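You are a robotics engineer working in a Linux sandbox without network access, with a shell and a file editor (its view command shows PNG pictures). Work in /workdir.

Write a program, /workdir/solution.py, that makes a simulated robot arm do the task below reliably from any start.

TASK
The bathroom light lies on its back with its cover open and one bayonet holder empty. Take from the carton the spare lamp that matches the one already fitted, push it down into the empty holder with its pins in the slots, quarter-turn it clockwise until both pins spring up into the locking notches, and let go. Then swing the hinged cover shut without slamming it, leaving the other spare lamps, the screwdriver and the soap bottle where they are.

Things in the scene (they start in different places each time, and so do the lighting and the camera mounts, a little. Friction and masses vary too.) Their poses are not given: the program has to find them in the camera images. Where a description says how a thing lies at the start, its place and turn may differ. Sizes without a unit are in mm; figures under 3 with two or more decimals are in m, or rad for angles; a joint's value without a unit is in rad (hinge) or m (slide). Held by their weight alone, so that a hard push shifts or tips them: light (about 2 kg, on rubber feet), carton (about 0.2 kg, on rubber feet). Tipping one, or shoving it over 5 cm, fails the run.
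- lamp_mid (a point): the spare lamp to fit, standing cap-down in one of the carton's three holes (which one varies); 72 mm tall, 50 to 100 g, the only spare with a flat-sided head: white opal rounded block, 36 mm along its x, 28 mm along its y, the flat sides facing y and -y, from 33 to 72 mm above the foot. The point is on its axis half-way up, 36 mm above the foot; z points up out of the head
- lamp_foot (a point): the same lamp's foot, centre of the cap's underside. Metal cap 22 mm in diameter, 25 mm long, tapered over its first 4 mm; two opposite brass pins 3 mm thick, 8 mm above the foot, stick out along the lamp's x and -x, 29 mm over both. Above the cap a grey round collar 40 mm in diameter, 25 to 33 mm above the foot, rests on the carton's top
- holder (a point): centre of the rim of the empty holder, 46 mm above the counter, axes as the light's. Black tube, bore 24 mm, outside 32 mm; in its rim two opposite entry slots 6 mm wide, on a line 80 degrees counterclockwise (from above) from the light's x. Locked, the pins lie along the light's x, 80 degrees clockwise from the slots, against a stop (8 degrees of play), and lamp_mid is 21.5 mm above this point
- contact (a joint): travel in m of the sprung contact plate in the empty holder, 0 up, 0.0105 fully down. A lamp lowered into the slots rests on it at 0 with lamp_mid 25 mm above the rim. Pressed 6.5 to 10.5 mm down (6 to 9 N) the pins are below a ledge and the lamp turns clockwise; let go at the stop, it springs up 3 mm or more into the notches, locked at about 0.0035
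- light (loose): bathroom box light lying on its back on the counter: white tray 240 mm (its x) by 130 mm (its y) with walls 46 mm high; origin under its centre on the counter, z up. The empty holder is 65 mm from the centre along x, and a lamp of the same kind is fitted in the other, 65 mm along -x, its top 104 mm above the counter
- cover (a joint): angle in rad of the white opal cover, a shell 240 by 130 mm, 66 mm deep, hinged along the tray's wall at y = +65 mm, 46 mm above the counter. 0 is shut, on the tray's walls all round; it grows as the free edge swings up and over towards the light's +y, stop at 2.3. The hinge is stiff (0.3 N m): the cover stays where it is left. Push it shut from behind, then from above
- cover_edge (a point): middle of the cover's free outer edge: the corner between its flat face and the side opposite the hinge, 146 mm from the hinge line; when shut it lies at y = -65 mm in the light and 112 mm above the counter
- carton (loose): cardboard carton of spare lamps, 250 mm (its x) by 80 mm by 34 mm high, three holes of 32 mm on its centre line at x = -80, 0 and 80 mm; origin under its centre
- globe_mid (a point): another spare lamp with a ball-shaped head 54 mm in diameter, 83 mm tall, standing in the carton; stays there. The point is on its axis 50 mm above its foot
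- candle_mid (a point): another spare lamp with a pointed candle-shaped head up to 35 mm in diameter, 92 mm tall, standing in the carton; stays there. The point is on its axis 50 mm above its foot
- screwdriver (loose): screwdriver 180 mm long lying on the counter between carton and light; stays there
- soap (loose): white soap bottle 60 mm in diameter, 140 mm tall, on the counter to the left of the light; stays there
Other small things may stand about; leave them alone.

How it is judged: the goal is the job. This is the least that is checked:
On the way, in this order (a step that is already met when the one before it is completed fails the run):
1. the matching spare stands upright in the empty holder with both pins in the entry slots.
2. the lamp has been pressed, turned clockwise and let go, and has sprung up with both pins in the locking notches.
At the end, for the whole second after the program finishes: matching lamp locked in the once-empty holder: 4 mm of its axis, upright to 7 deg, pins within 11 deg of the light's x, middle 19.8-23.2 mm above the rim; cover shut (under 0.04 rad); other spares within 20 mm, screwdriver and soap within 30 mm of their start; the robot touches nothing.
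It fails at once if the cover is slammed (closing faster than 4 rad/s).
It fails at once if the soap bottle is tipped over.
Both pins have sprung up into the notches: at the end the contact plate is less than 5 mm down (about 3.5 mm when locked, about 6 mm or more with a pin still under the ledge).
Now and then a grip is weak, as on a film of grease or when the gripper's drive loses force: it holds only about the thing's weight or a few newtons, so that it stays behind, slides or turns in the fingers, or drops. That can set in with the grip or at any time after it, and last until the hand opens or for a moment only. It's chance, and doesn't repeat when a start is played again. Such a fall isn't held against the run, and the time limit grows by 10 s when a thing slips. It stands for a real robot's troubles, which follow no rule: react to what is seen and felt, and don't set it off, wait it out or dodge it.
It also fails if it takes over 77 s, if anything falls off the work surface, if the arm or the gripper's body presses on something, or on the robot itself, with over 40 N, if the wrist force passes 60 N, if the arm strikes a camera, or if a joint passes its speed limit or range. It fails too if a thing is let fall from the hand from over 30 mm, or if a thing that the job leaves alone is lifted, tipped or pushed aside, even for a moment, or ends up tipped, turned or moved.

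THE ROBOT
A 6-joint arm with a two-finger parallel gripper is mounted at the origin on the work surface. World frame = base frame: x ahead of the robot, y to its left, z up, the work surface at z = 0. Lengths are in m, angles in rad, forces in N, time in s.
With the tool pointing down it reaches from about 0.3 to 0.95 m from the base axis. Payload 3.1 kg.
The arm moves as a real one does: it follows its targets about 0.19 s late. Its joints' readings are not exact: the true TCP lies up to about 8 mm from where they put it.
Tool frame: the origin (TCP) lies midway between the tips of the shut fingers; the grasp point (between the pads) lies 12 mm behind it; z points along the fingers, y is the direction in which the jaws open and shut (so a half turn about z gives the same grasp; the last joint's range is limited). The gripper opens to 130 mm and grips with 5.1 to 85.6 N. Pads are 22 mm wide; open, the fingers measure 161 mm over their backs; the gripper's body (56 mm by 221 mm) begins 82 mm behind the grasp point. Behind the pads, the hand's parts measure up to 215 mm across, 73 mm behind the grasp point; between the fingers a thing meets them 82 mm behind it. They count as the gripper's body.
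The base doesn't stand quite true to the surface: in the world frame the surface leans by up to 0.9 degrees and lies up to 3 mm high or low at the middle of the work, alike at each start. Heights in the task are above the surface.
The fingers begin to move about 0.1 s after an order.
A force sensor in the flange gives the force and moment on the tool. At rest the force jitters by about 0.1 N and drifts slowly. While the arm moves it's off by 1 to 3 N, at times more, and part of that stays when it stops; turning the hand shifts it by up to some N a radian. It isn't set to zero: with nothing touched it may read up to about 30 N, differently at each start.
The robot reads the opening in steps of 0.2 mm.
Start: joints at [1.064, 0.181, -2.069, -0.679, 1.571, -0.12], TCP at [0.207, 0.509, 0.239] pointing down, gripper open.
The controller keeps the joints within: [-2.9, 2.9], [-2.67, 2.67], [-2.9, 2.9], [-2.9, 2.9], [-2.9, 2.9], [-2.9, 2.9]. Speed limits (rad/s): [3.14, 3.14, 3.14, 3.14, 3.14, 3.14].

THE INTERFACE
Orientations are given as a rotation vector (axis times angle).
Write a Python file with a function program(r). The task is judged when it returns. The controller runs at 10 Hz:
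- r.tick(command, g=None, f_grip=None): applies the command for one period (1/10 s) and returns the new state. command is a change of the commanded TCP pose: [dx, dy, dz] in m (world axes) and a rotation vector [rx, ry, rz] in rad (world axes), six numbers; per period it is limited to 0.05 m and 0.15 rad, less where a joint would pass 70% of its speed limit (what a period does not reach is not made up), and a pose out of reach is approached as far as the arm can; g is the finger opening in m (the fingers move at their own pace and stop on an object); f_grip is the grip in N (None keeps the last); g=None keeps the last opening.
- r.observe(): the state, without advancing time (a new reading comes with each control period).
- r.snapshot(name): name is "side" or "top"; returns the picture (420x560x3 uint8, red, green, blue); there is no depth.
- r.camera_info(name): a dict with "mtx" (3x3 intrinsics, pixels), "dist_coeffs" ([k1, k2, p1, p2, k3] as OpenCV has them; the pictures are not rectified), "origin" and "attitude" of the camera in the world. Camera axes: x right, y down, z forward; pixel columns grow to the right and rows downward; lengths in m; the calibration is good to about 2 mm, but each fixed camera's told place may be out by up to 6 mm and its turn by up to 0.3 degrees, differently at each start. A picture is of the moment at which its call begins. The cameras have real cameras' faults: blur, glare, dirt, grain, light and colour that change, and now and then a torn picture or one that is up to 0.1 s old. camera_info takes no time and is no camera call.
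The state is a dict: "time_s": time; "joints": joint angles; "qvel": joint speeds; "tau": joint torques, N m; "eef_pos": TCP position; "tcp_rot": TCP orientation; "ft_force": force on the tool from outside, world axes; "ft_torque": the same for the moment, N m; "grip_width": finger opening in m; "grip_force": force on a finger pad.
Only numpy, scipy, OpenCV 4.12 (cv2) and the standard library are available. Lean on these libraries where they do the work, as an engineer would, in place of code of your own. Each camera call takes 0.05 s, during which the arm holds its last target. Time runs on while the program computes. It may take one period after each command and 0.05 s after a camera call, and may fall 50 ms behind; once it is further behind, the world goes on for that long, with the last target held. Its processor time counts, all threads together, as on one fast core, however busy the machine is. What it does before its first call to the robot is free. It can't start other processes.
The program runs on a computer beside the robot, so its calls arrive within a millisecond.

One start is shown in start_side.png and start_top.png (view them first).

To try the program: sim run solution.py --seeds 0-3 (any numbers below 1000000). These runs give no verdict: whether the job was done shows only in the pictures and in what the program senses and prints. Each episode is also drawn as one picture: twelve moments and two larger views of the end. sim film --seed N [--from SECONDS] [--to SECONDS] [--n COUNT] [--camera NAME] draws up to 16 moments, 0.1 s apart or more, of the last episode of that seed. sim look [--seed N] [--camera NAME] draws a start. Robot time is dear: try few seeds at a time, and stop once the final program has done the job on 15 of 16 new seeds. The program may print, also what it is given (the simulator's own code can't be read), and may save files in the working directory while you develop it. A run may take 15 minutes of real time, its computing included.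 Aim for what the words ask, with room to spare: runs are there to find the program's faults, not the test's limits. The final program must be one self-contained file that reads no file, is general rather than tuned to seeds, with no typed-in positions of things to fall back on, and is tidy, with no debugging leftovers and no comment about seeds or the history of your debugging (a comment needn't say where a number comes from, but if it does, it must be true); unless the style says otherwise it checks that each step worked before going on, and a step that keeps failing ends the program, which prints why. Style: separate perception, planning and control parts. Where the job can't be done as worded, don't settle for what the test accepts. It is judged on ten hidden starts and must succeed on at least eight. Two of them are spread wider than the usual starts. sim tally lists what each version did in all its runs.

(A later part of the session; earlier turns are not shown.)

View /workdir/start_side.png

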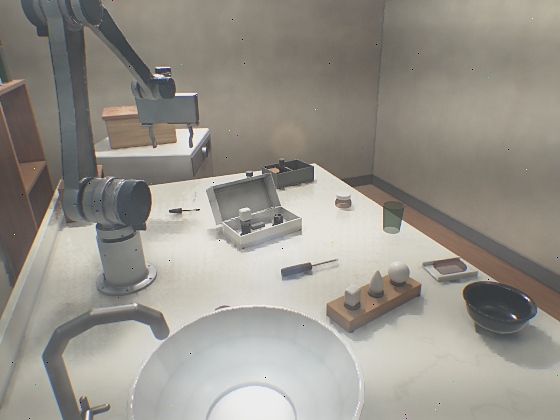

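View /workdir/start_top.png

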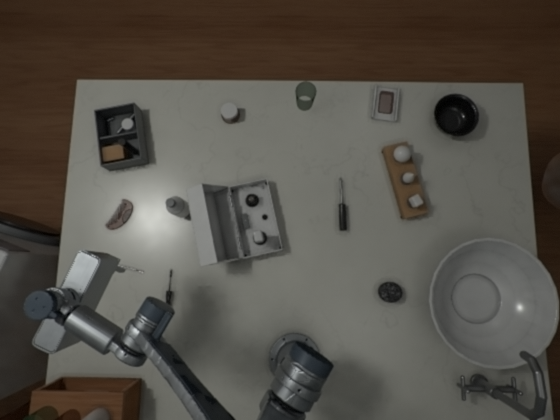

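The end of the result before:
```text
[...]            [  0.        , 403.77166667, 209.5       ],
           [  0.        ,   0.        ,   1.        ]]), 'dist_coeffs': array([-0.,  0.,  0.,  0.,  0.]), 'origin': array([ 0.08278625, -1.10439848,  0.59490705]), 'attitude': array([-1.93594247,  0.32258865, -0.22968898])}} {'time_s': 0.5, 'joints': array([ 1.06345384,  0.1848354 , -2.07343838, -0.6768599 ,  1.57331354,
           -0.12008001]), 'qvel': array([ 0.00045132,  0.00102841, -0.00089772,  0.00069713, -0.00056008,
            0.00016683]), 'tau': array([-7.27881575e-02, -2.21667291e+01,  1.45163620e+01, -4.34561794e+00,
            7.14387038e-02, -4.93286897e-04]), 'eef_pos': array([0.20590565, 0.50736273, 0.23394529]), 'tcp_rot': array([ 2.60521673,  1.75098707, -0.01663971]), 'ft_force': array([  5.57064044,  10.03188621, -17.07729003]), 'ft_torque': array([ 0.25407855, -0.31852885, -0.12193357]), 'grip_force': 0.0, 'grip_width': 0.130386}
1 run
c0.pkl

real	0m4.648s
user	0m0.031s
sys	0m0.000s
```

```bash
cd /workdir; cat > dev/cap.py <<'E'
import numpy as np, pickle, os, time
def program(r):
    d={'info':{n:r.camera_info(n) for n in('top','side')},'top':[],'side':[]}
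    for i in range(5):
        for n in('top','side'): d[n].append(r.snapshot(n))
    d['s']=r.observe()
    k=int(d['info']['top']['origin'][0]*1e7)%1000000
    pickle.dump(d,open(f'/workdir/data/k{k}.pkl','wb'))
    print('KEY',k,d['info']['top']['origin'].round(3),d['s']['eef_pos'].round(4))
E
sim run dev/cap.py --seeds 1-29 > /tmp/cap.log; grep -E "seed|KEY" /tmp/cap.log | paste - - ; python3 - <<'E'
import re,os
t=open('/tmp/cap.log').read()
for s,k in re.findall(r'seed (\d+):.*?KEY (\d+)',t,re.S): os.rename(f'data/k{k}.pkl',f'data/c{s}.pkl')
E
ls data pics; sim tally
```

```text
seed 1: ran (1.8 s)	    KEY 642933 [0.264 0.034 1.252] [0.2059 0.5074 0.2339]
seed 2: ran (1.8 s)	    KEY 757012 [0.276 0.051 1.257] [0.2059 0.5074 0.2339]
seed 3: ran (1.8 s)	    KEY 887276 [0.289 0.034 1.258] [0.2059 0.5074 0.2339]
seed 4: ran (1.8 s)	    KEY 653362 [0.265 0.021 1.255] [0.2059 0.5074 0.2339]
seed 5: ran (1.8 s)	    KEY 742816 [0.274 0.046 1.243] [0.2059 0.5074 0.2339]
seed 6: ran (1.8 s)	    KEY 14391 [0.301 0.02  1.245] [0.2059 0.5074 0.2339]
seed 7: ran (1.8 s)	    KEY 611531 [0.261 0.025 1.236] [0.2059 0.5074 0.234 ]
seed 8: ran (1.8 s)	    KEY 962621 [0.296 0.043 1.248] [0.2059 0.5074 0.2339]
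seed 9: ran (1.8 s)	    KEY 746406 [0.275 0.033 1.256] [0.2059 0.5074 0.2339]
seed 10: ran (1.8 s)	    KEY 10592 [0.301 0.024 1.262] [0.2059 0.5074 0.2339]
seed 11: ran (1.8 s)	    KEY 712132 [0.271 0.026 1.262] [0.2059 0.5074 0.2339]
seed 12: ran (1.8 s)	    KEY 839079 [0.284 0.041 1.245] [0.2059 0.5074 0.2339]
seed 13: ran (1.8 s)	    KEY 985541 [0.299 0.031 1.259] [0.2059 0.5074 0.2339]
seed 14: ran (1.8 s)	    KEY 954578 [0.295 0.034 1.249] [0.2059 0.5074 0.2339]
seed 15: ran (1.8 s)	    KEY 716909 [0.272 0.038 1.257] [0.2059 0.5074 0.2339]
seed 16: ran (1.8 s)	    KEY 751949 [0.275 0.011 1.254] [0.2059 0.5074 0.234 ]
seed 17: ran (1.8 s)	    KEY 23439 [0.302 0.046 1.242] [0.2059 0.5074 0.2339]
seed 18: ran (1.8 s)	    KEY 849357 [0.285 0.017 1.255] [0.2059 0.5074 0.234 ]
seed 19: ran (1.8 s)	    KEY 978699 [0.298 0.026 1.251] [0.2059 0.5074 0.2339]
seed 20: ran (1.8 s)	    KEY 966421 [0.297 0.051 1.258] [0.2059 0.5074 0.2339]
seed 21: ran (1.8 s)	    KEY 961725 [0.296 0.05  1.242] [0.2059 0.5074 0.234 ]
seed 22: ran (1.8 s)	    KEY 688857 [0.269 0.022 1.229] [0.2059 0.5074 0.2339]
seed 23: ran (1.8 s)	    KEY 869883 [0.287 0.037 1.265] [0.2059 0.5074 0.2339]
seed 24: ran (1.8 s)	    KEY 863366 [0.286 0.054 1.245] [0.2059 0.5074 0.234 ]
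seed 25: ran (1.8 s)	    KEY 718186 [0.272 0.019 1.259] [0.2059 0.5074 0.234 ]
seed 26: ran (1.8 s)	    KEY 7864 [0.301 0.046 1.261] [0.2059 0.5074 0.2339]
seed 27: ran (1.8 s)	    KEY 752015 [0.275 0.05  1.259] [0.2059 0.5074 0.2339]
seed 28: ran (1.8 s)	    KEY 959721 [0.296 0.027 1.26 ] [0.2059 0.5074 0.2339]
seed 29: ran (1.8 s)	    KEY 3271 [0.3   0.018 1.232] [0.2059 0.5074 0.2339]
data:
c0.pkl
c1.pkl
c10.pkl
c11.pkl
c12.pkl
c13.pkl
c14.pkl
c15.pkl
c16.pkl
c17.pkl
c18.pkl
c19.pkl
c2.pkl
c20.pkl
c21.pkl
c22.pkl
c23.pkl
c24.pkl
c25.pkl
c26.pkl
c27.pkl
c28.pkl
c29.pkl
c3.pkl
c4.pkl
c5.pkl
c6.pkl
c7.pkl
c8.pkl
c9.pkl

pics:
look_1.png
look_10.png
look_11.png
look_12.png
look_2.png
look_3.png
look_4.png
look_5.png
look_6.png
look_7.png
look_8.png
look_9.png
version 1, dev/cap.py: 1 runs, on seeds 0; peak wrist force 0 N, highest fall 0 mm, largest shift of a thing to be left alone 0 mm
version 2, dev/cap.py: 29 runs, on seeds 1-29; peak wrist force 0 N, highest fall 0 mm, largest shift of a thing to be left alone 1 mm
The program as it stands hasn't run.
```

```bash
cd /workdir; cat > dev/mont.py <<'E'
import pickle,cv2,numpy as np
def L(s): return pickle.load(open(f'/workdir/data/c{s}.pkl','rb'))
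for name,box in (('top',(130,80,450,300)),('side',(170,140,490,360))):
  for part in range(2):
    ims=[]
    for s in range(part*15,part*15+15):
        d=L(s); im=np.median(np.array(d[name]),0).astype(np.uint8)[box[1]:box[3],box[0]:box[2],::-1]
        im=cv2.resize(im,None,fx=1.9,fy=1.9,interpolation=cv2.INTER_CUBIC); cv2.putText(im,str(s),(5,25),0,.8,(0,0,255),2); ims.append(im)
    cv2.imwrite(f'/tmp/m_{name}{part}.png',np.vstack([np.hstack(ims[i:i+3]) for i in range(0,15,3)]))
for s in range(0,30,3):
    d=L(s); print({n:(d['info'][n]['mtx'][0,0].round(1),d['info'][n]['dist_coeffs'],d['info'][n]['origin'].round(3)) for n in d['info']})
E
python3 dev/mont.py
```

View /tmp/m_top0.png

View /tmp/m_top1.png

View /tmp/m_side0.png

View /tmp/m_side1.png

```text
{'top': (np.float64(373.1), array([-0.05,  0.06,  0.  ,  0.  ,  0.  ]), array([0.282, 0.024, 1.231])), 'side': (np.float64(403.8), array([-0.,  0.,  0.,  0.,  0.]), array([ 0.083, -1.104,  0.595]))}
{'top': (np.float64(373.1), array([-0.05,  0.06,  0.  ,  0.  ,  0.  ]), array([0.289, 0.034, 1.258])), 'side': (np.float64(403.8), array([-0.,  0.,  0.,  0.,  0.]), array([ 0.062, -1.081,  0.596]))}
{'top': (np.float64(373.1), array([-0.05,  0.06,  0.  ,  0.  ,  0.  ]), array([0.301, 0.02 , 1.245])), 'side': (np.float64(403.8), array([-0.,  0.,  0.,  0.,  0.]), array([ 0.083, -1.104,  0.608]))}
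{'top': (np.float64(373.1), array([-0.05,  0.06,  0.  ,  0.  ,  0.  ]), array([0.275, 0.033, 1.256])), 'side': (np.float64(403.8), array([-0.,  0.,  0.,  0.,  0.]), array([ 0.096, -1.088,  0.618]))}
{'top': (np.float64(373.1), array([-0.05,  0.06,  0.  ,  0.  ,  0.  ]), array([0.284, 0.041, 1.245])), 'side': (np.float64(403.8), array([-0.,  0.,  0.,  0.,  0.]), array([ 0.066, -1.086,  0.627]))}
{'top': (np.float64(373.1), array([-0.05,  0.06,  0.  ,  0.  ,  0.  ]), array([0.272, 0.038, 1.257])), 'side': (np.float64(403.8), array([-0.,  0.,  0.,  0.,  0.]), array([ 0.077, -1.093,  0.625]))}
{'top': (np.float64(373.1), array([-0.05,  0.06,  0.  ,  0.  ,  0.  ]), array([0.285, 0.017, 1.255])), 'side': (np.float64(403.8), array([-0.,  0.,  0.,  0.,  0.]), array([ 0.071, -1.095,  0.629]))}
{'top': (np.float64(373.1), array([-0.05,  0.06,  0.  ,  0.  ,  0.  ]), array([0.296, 0.05 , 1.242])), 'side': (np.float64(403.8), array([-0.,  0.,  0.,  0.,  0.]), array([ 0.075, -1.091,  0.613]))}
{'top': (np.float64(373.1), array([-0.05,  0.06,  0.  ,  0.  ,  0.  ]), array([0.286, 0.054, 1.245])), 'side': (np.float64(403.8), array([-0.,  0.,  0.,  0.,  0.]), array([ 0.093, -1.096,  0.606]))}
{'top': (np.float64(373.1), array([-0.05,  0.06,  0.  ,  0.  ,  0.  ]), array([0.275, 0.05 , 1.259])), 'side': (np.float64(403.8), array([-0.,  0.,  0.,  0.,  0.]), array([ 0.062, -1.106,  0.597]))}
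```

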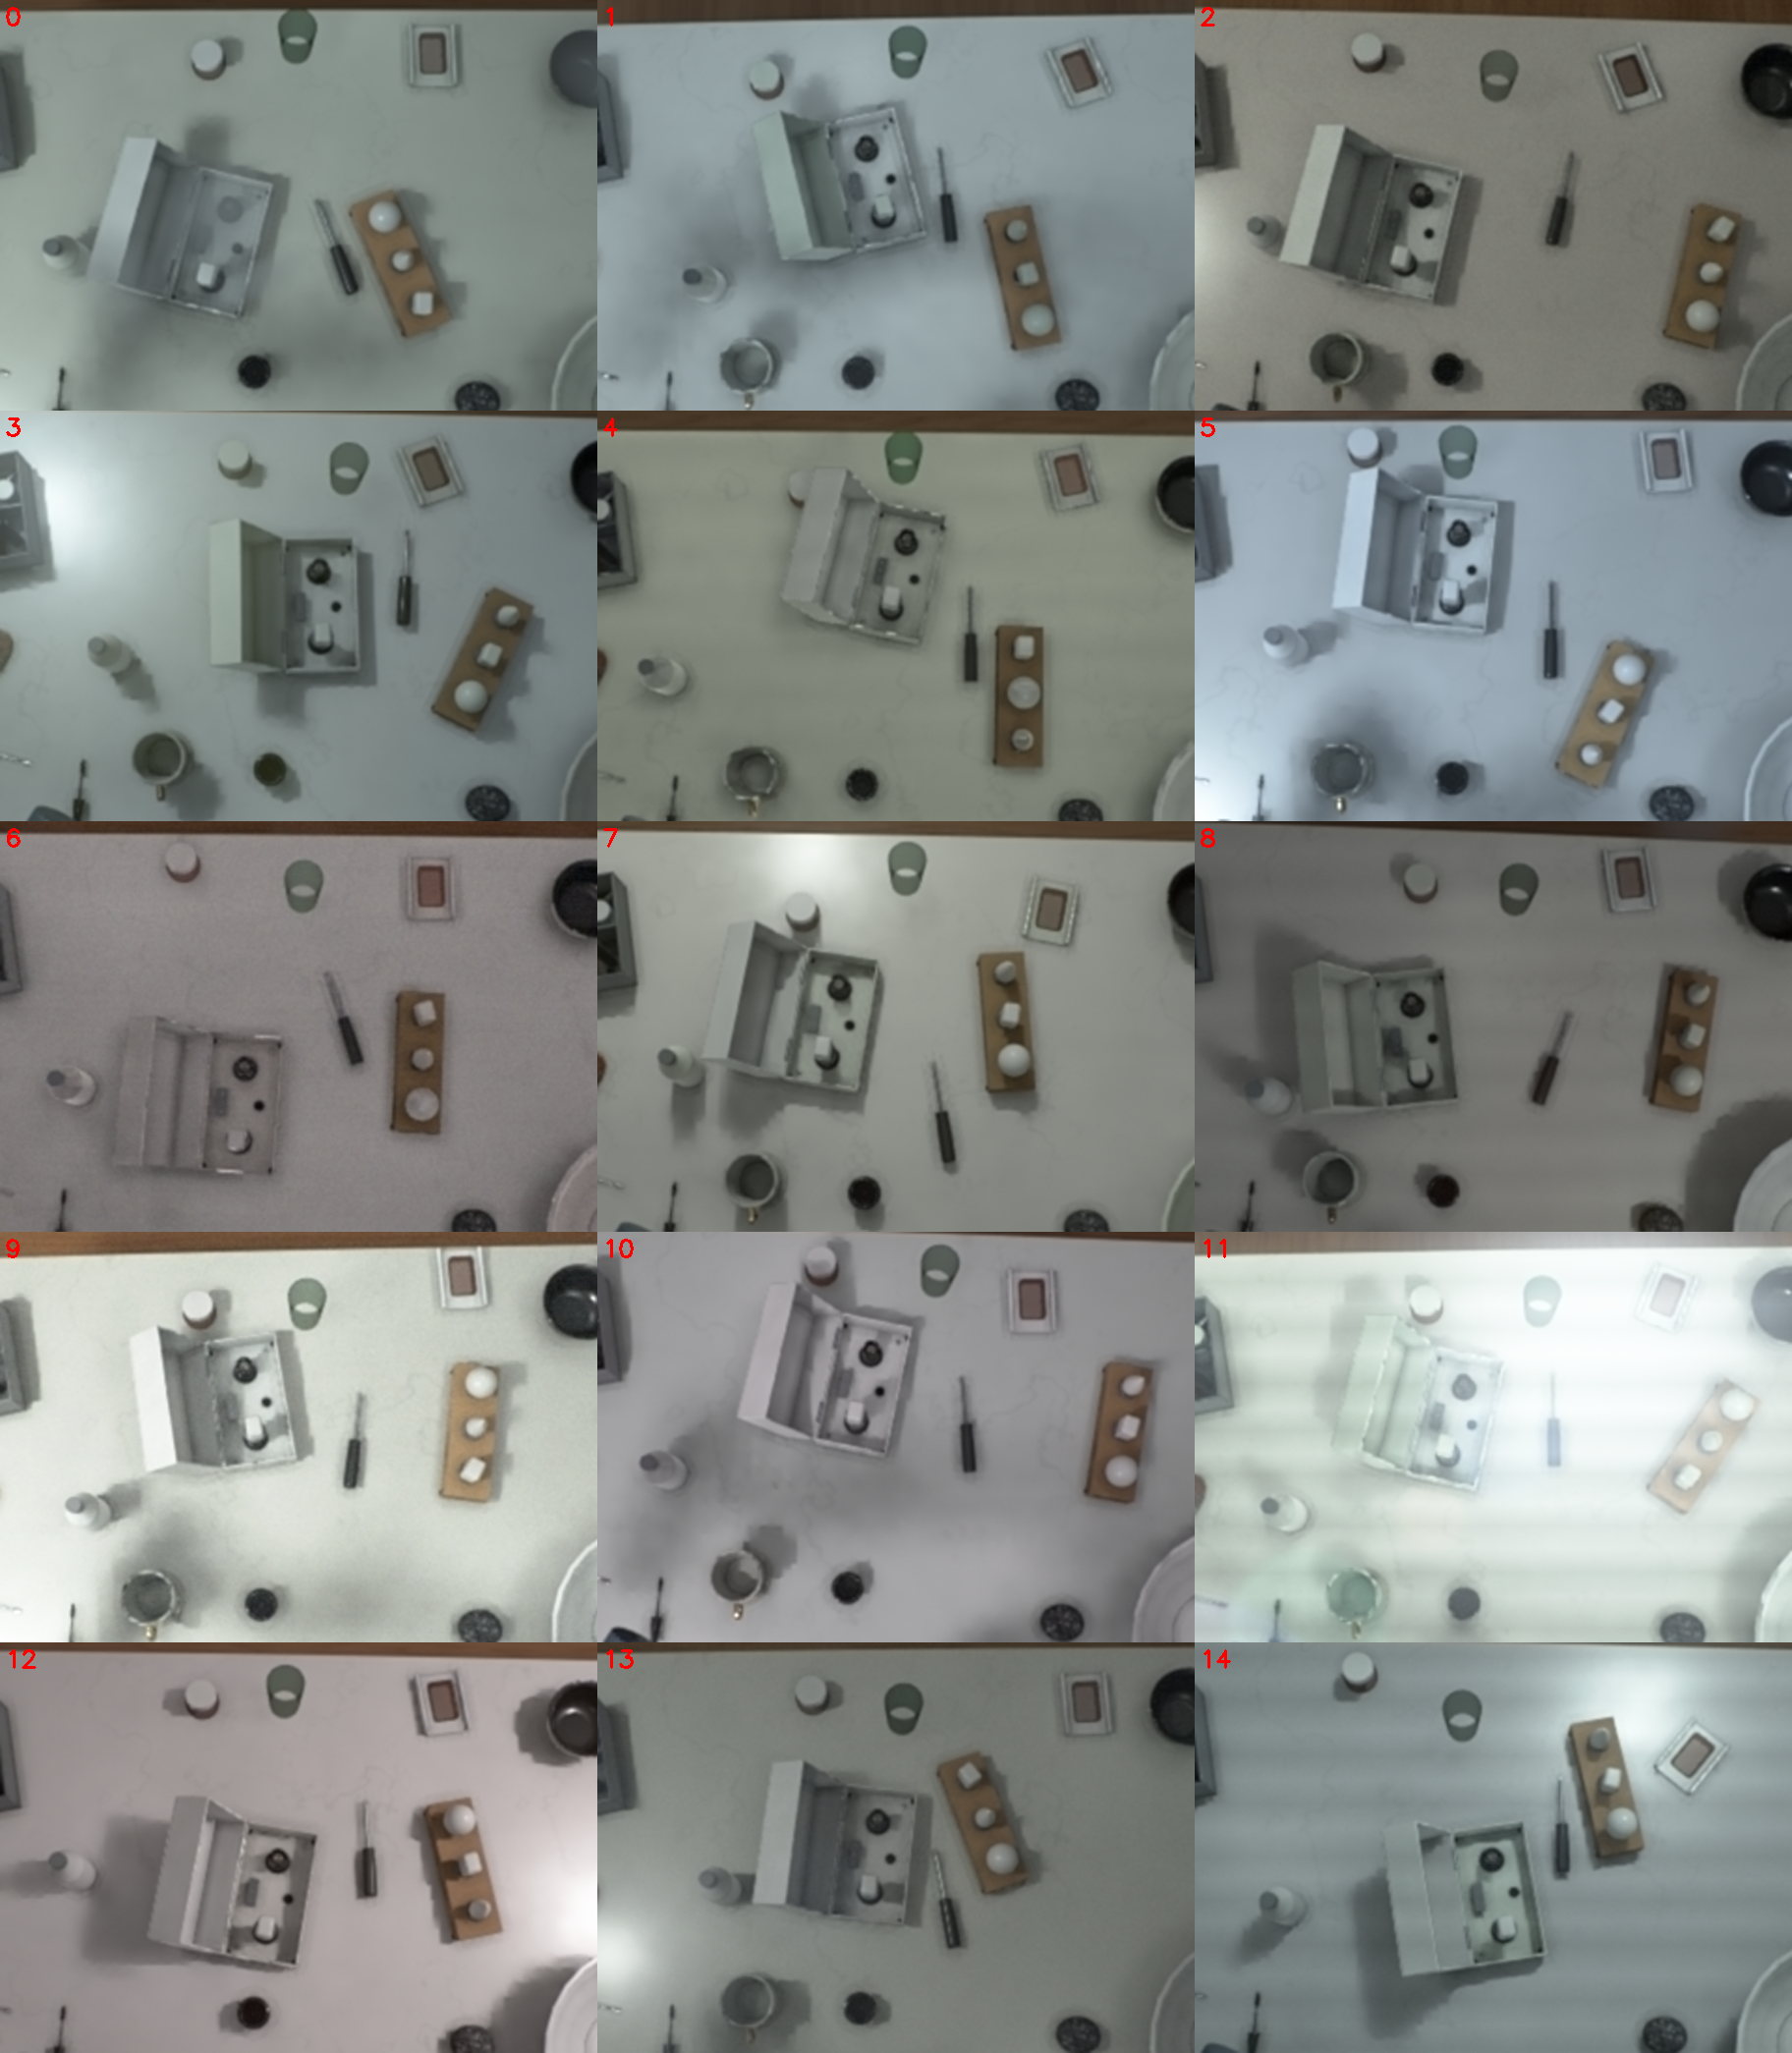

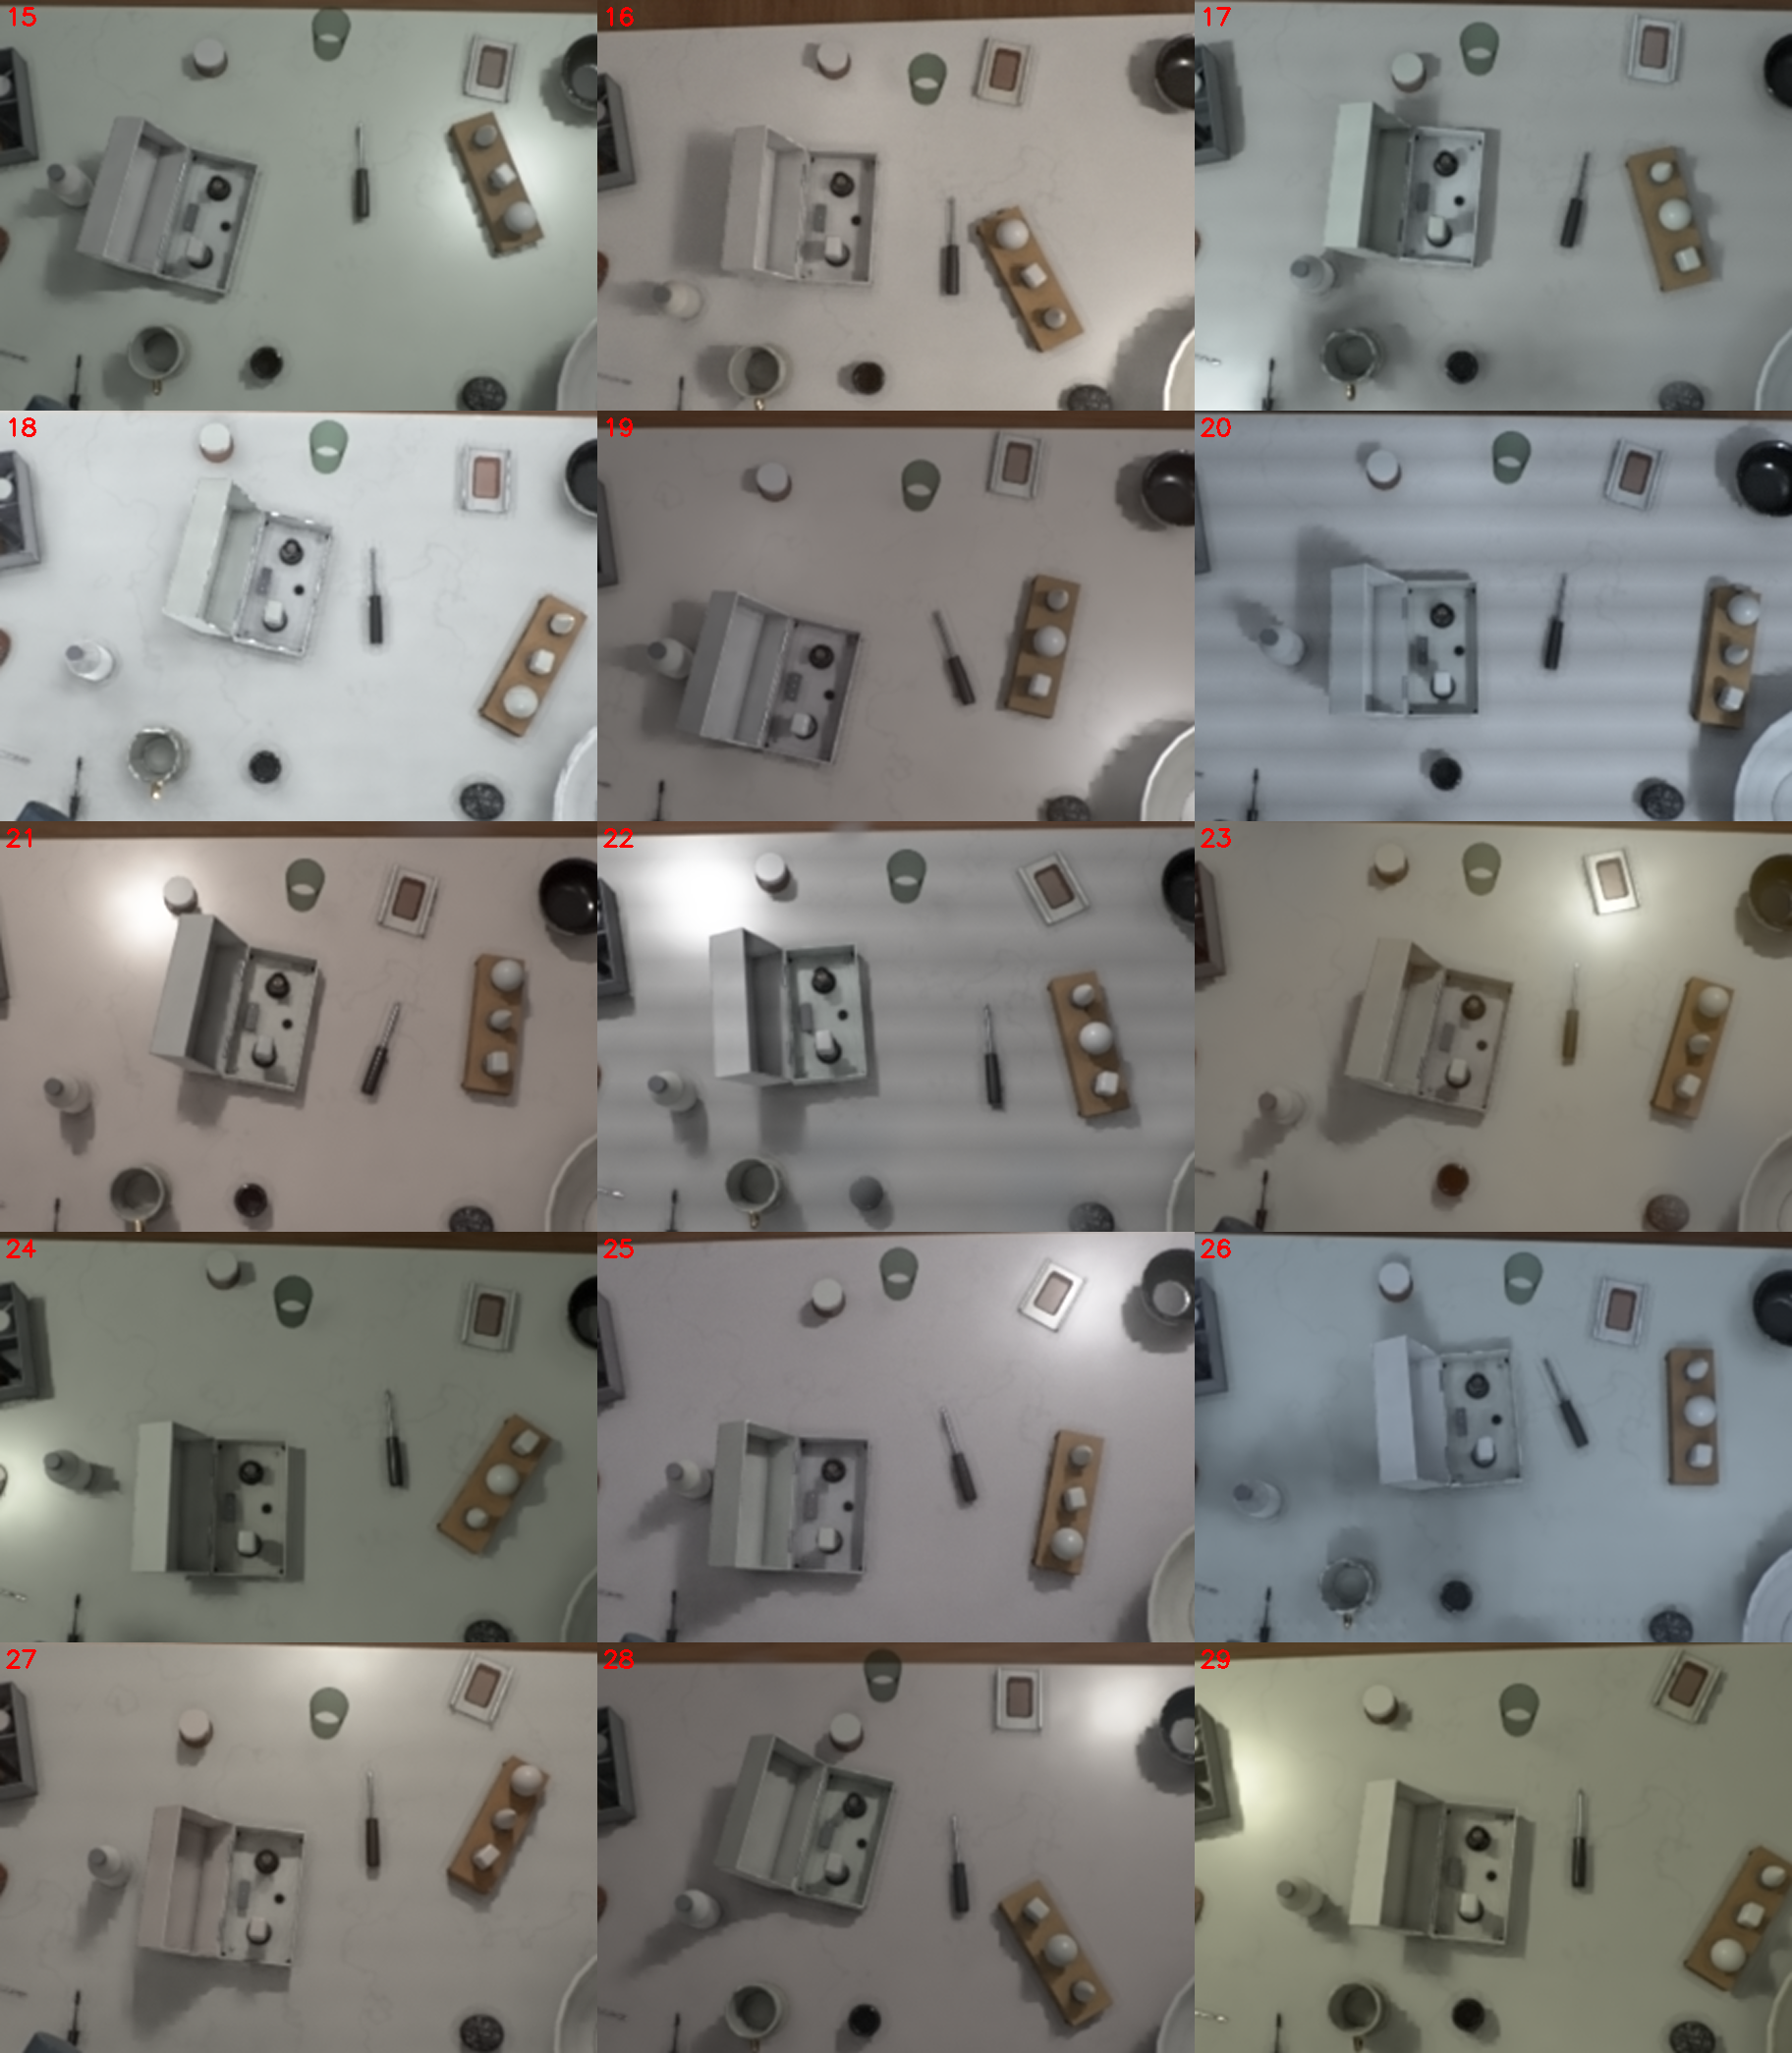

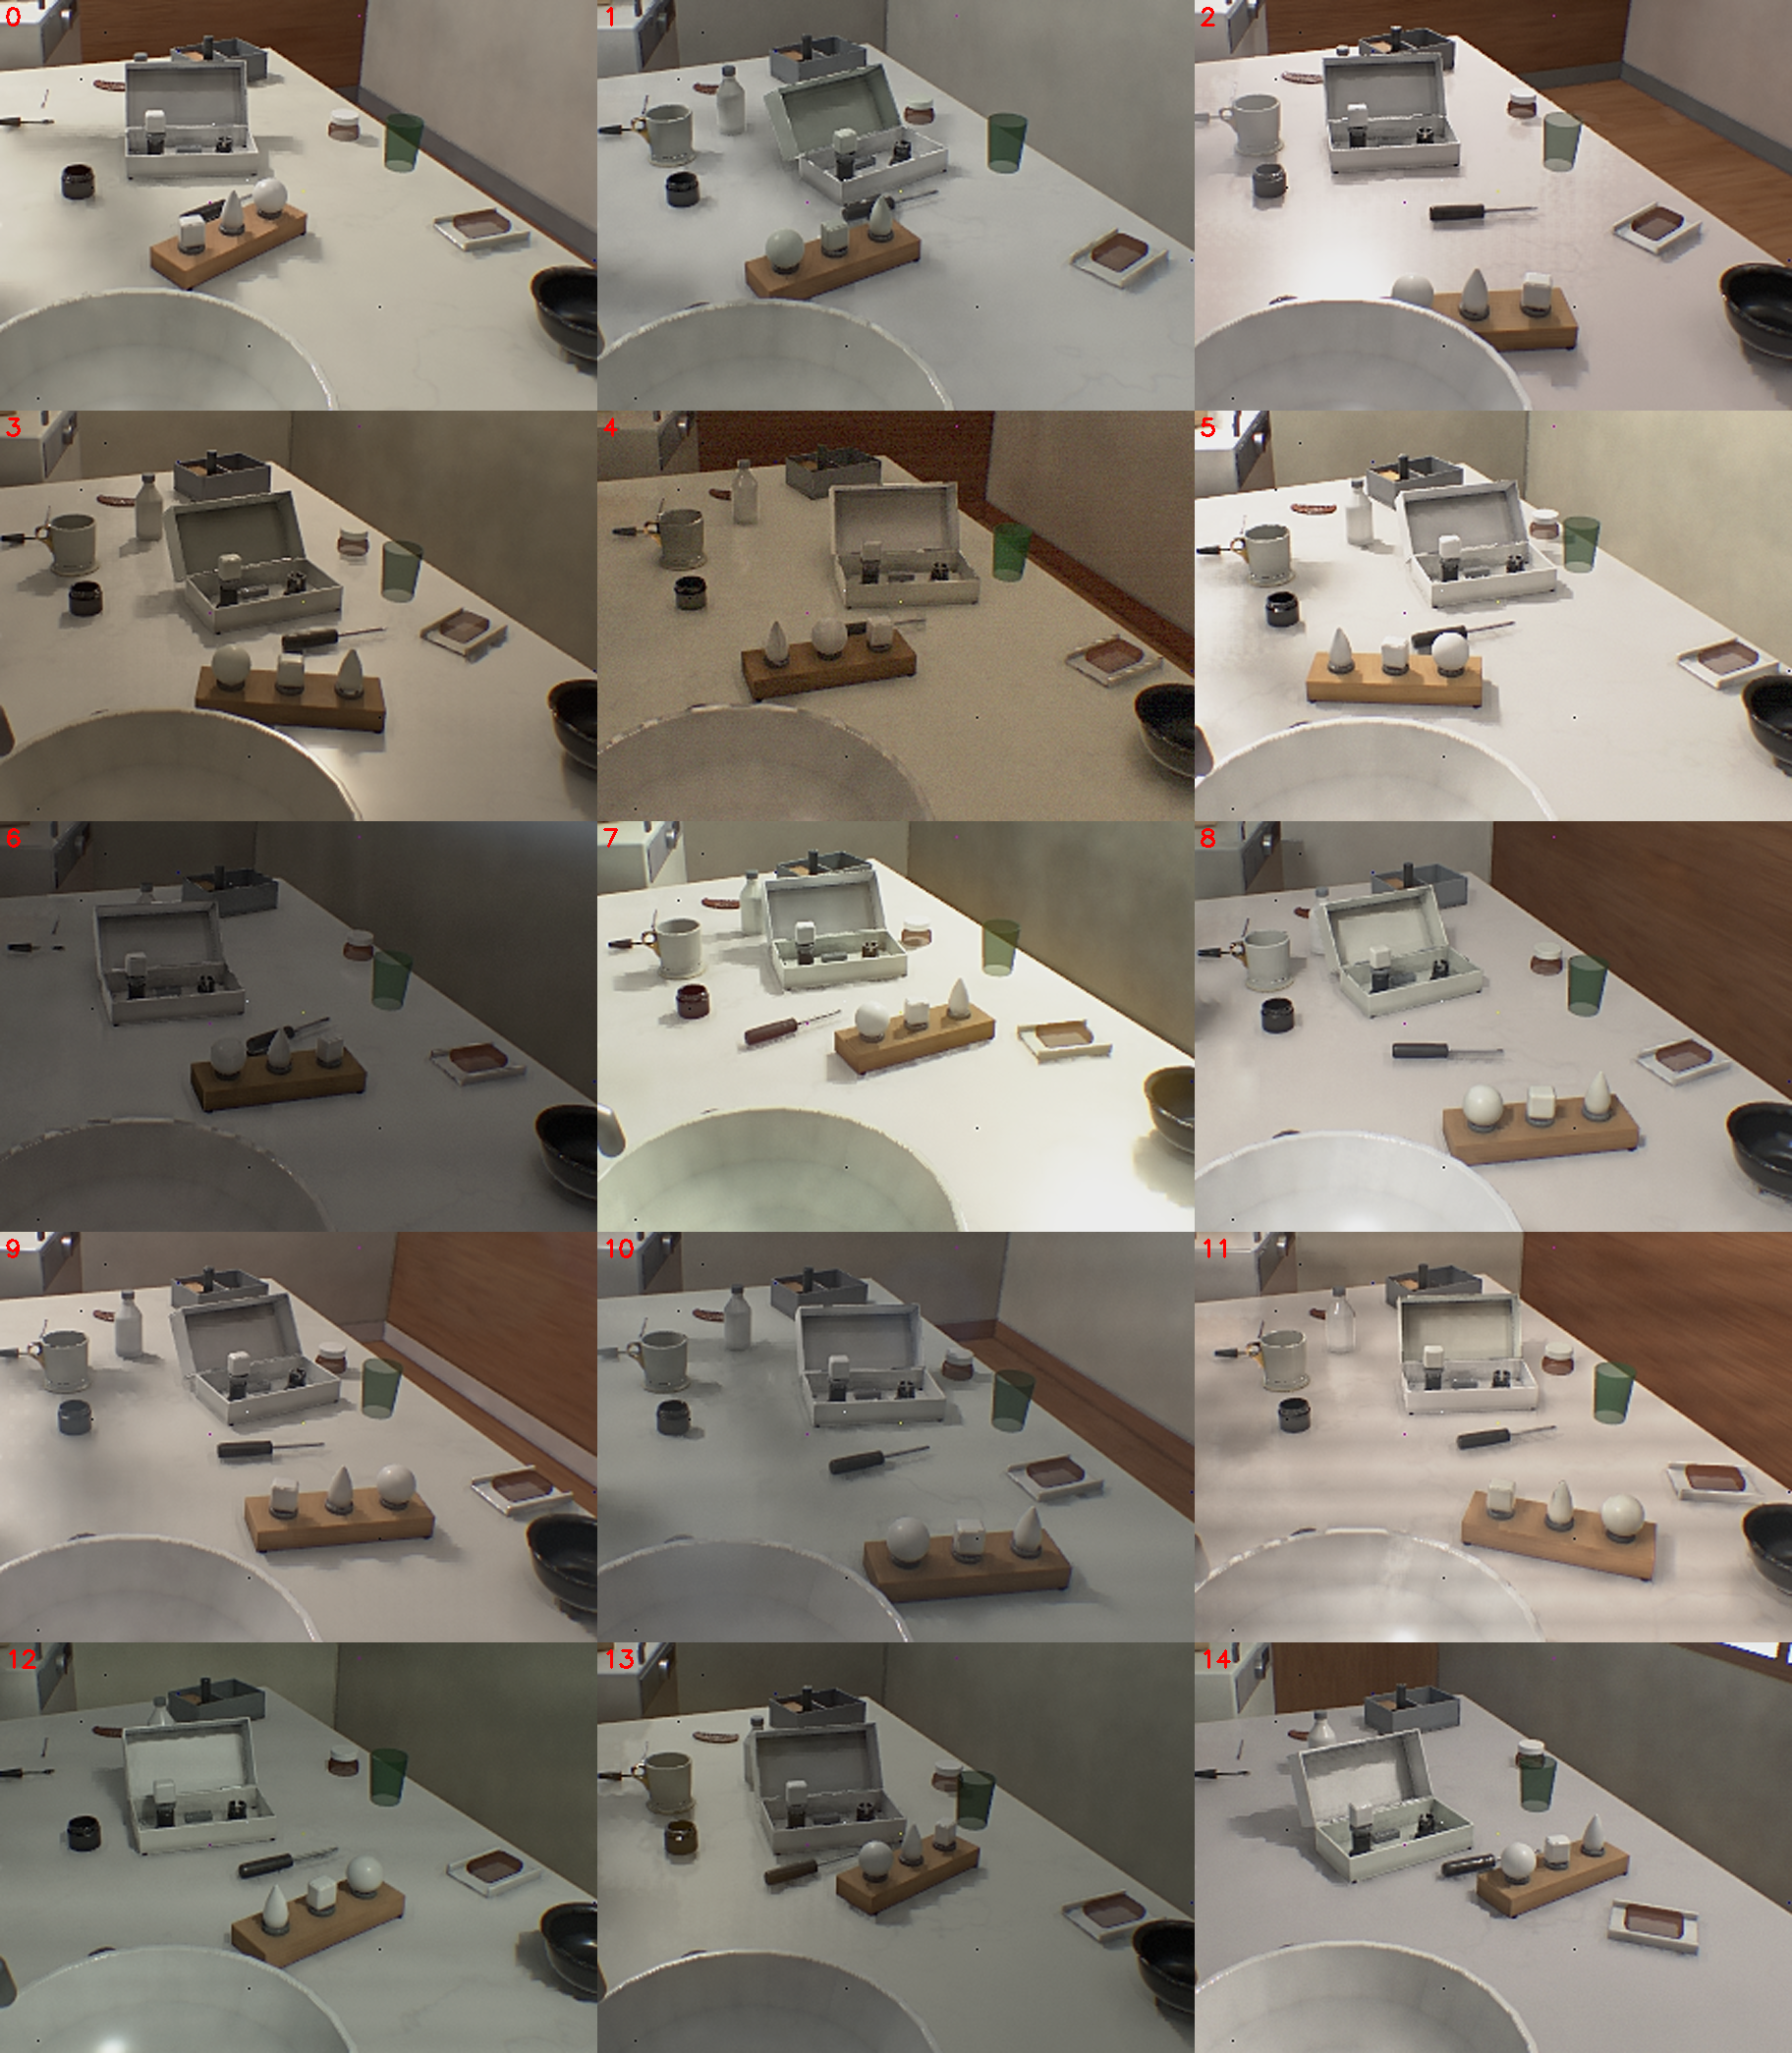

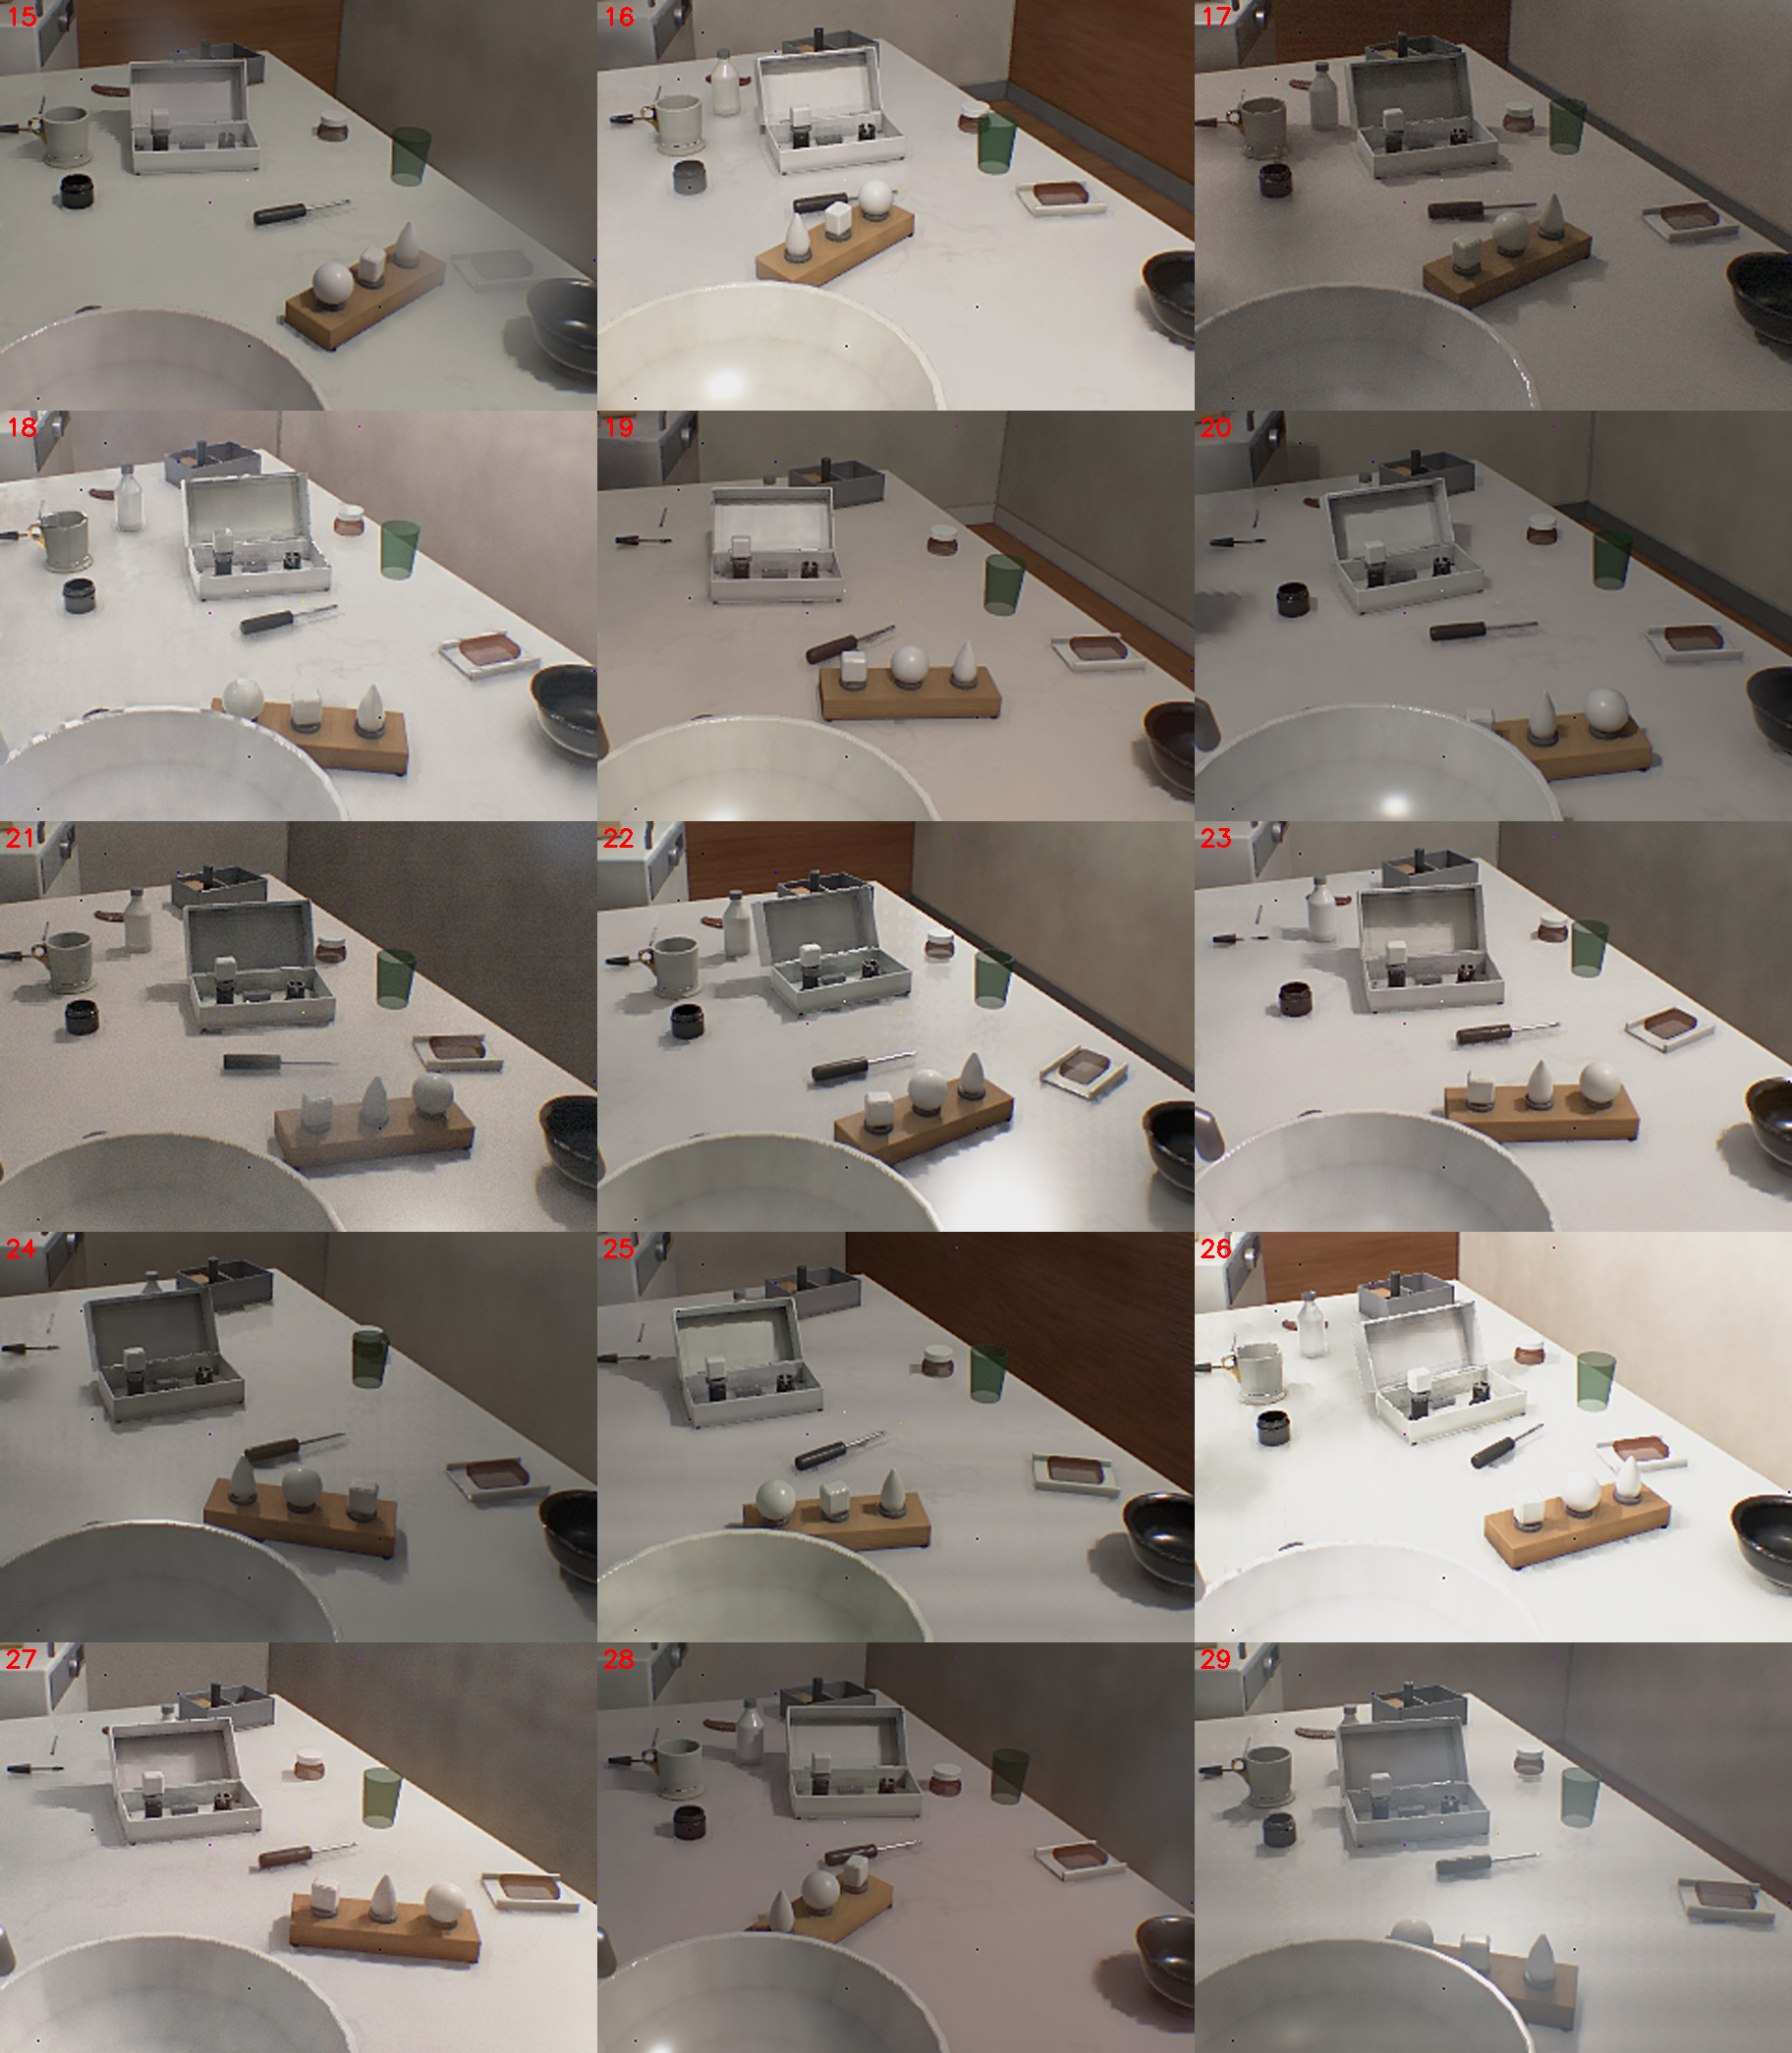

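```bash
cd /workdir; cat > dev/z.py <<'E'
import pickle,cv2,numpy as np
def L(s): return pickle.load(open(f'/workdir/data/c{s}.pkl','rb'))
def crop(s,n,x,y,w,h,k):
    im=np.mean(np.array(L(s)[n]),0)[y:y+h,x:x+w,::-1]; im=im*255/np.percentile(im,99.5)
    return cv2.resize(im.clip(0,255).astype(np.uint8),None,fx=k,fy=k,interpolation=cv2.INTER_CUBIC)
a=np.hstack([crop(22,'top',185,125,100,100,7),crop(22,'side',248,165,100,100,7)])
b=np.hstack([crop(22,'top',345,148,100,100,7),crop(22,'side',295,248,100,100,7)])
cv2.imwrite('/tmp/z.png',np.vstack([a,b]))
d=L(22)
for n in('top','side'):
    x=np.array(d[n]).astype(float); print(n,x.std(0).mean(),x.mean((1,2,3)))
E
python3 dev/z.py
```

View /tmp/z.png

```text
top 10.786976987993201 [96.47786706 96.6800496  98.19331491 99.30260771 98.40949263]
side 5.3598630712642565 [101.78479308 116.85749008 109.22265164 109.13527636 114.63300879]
```

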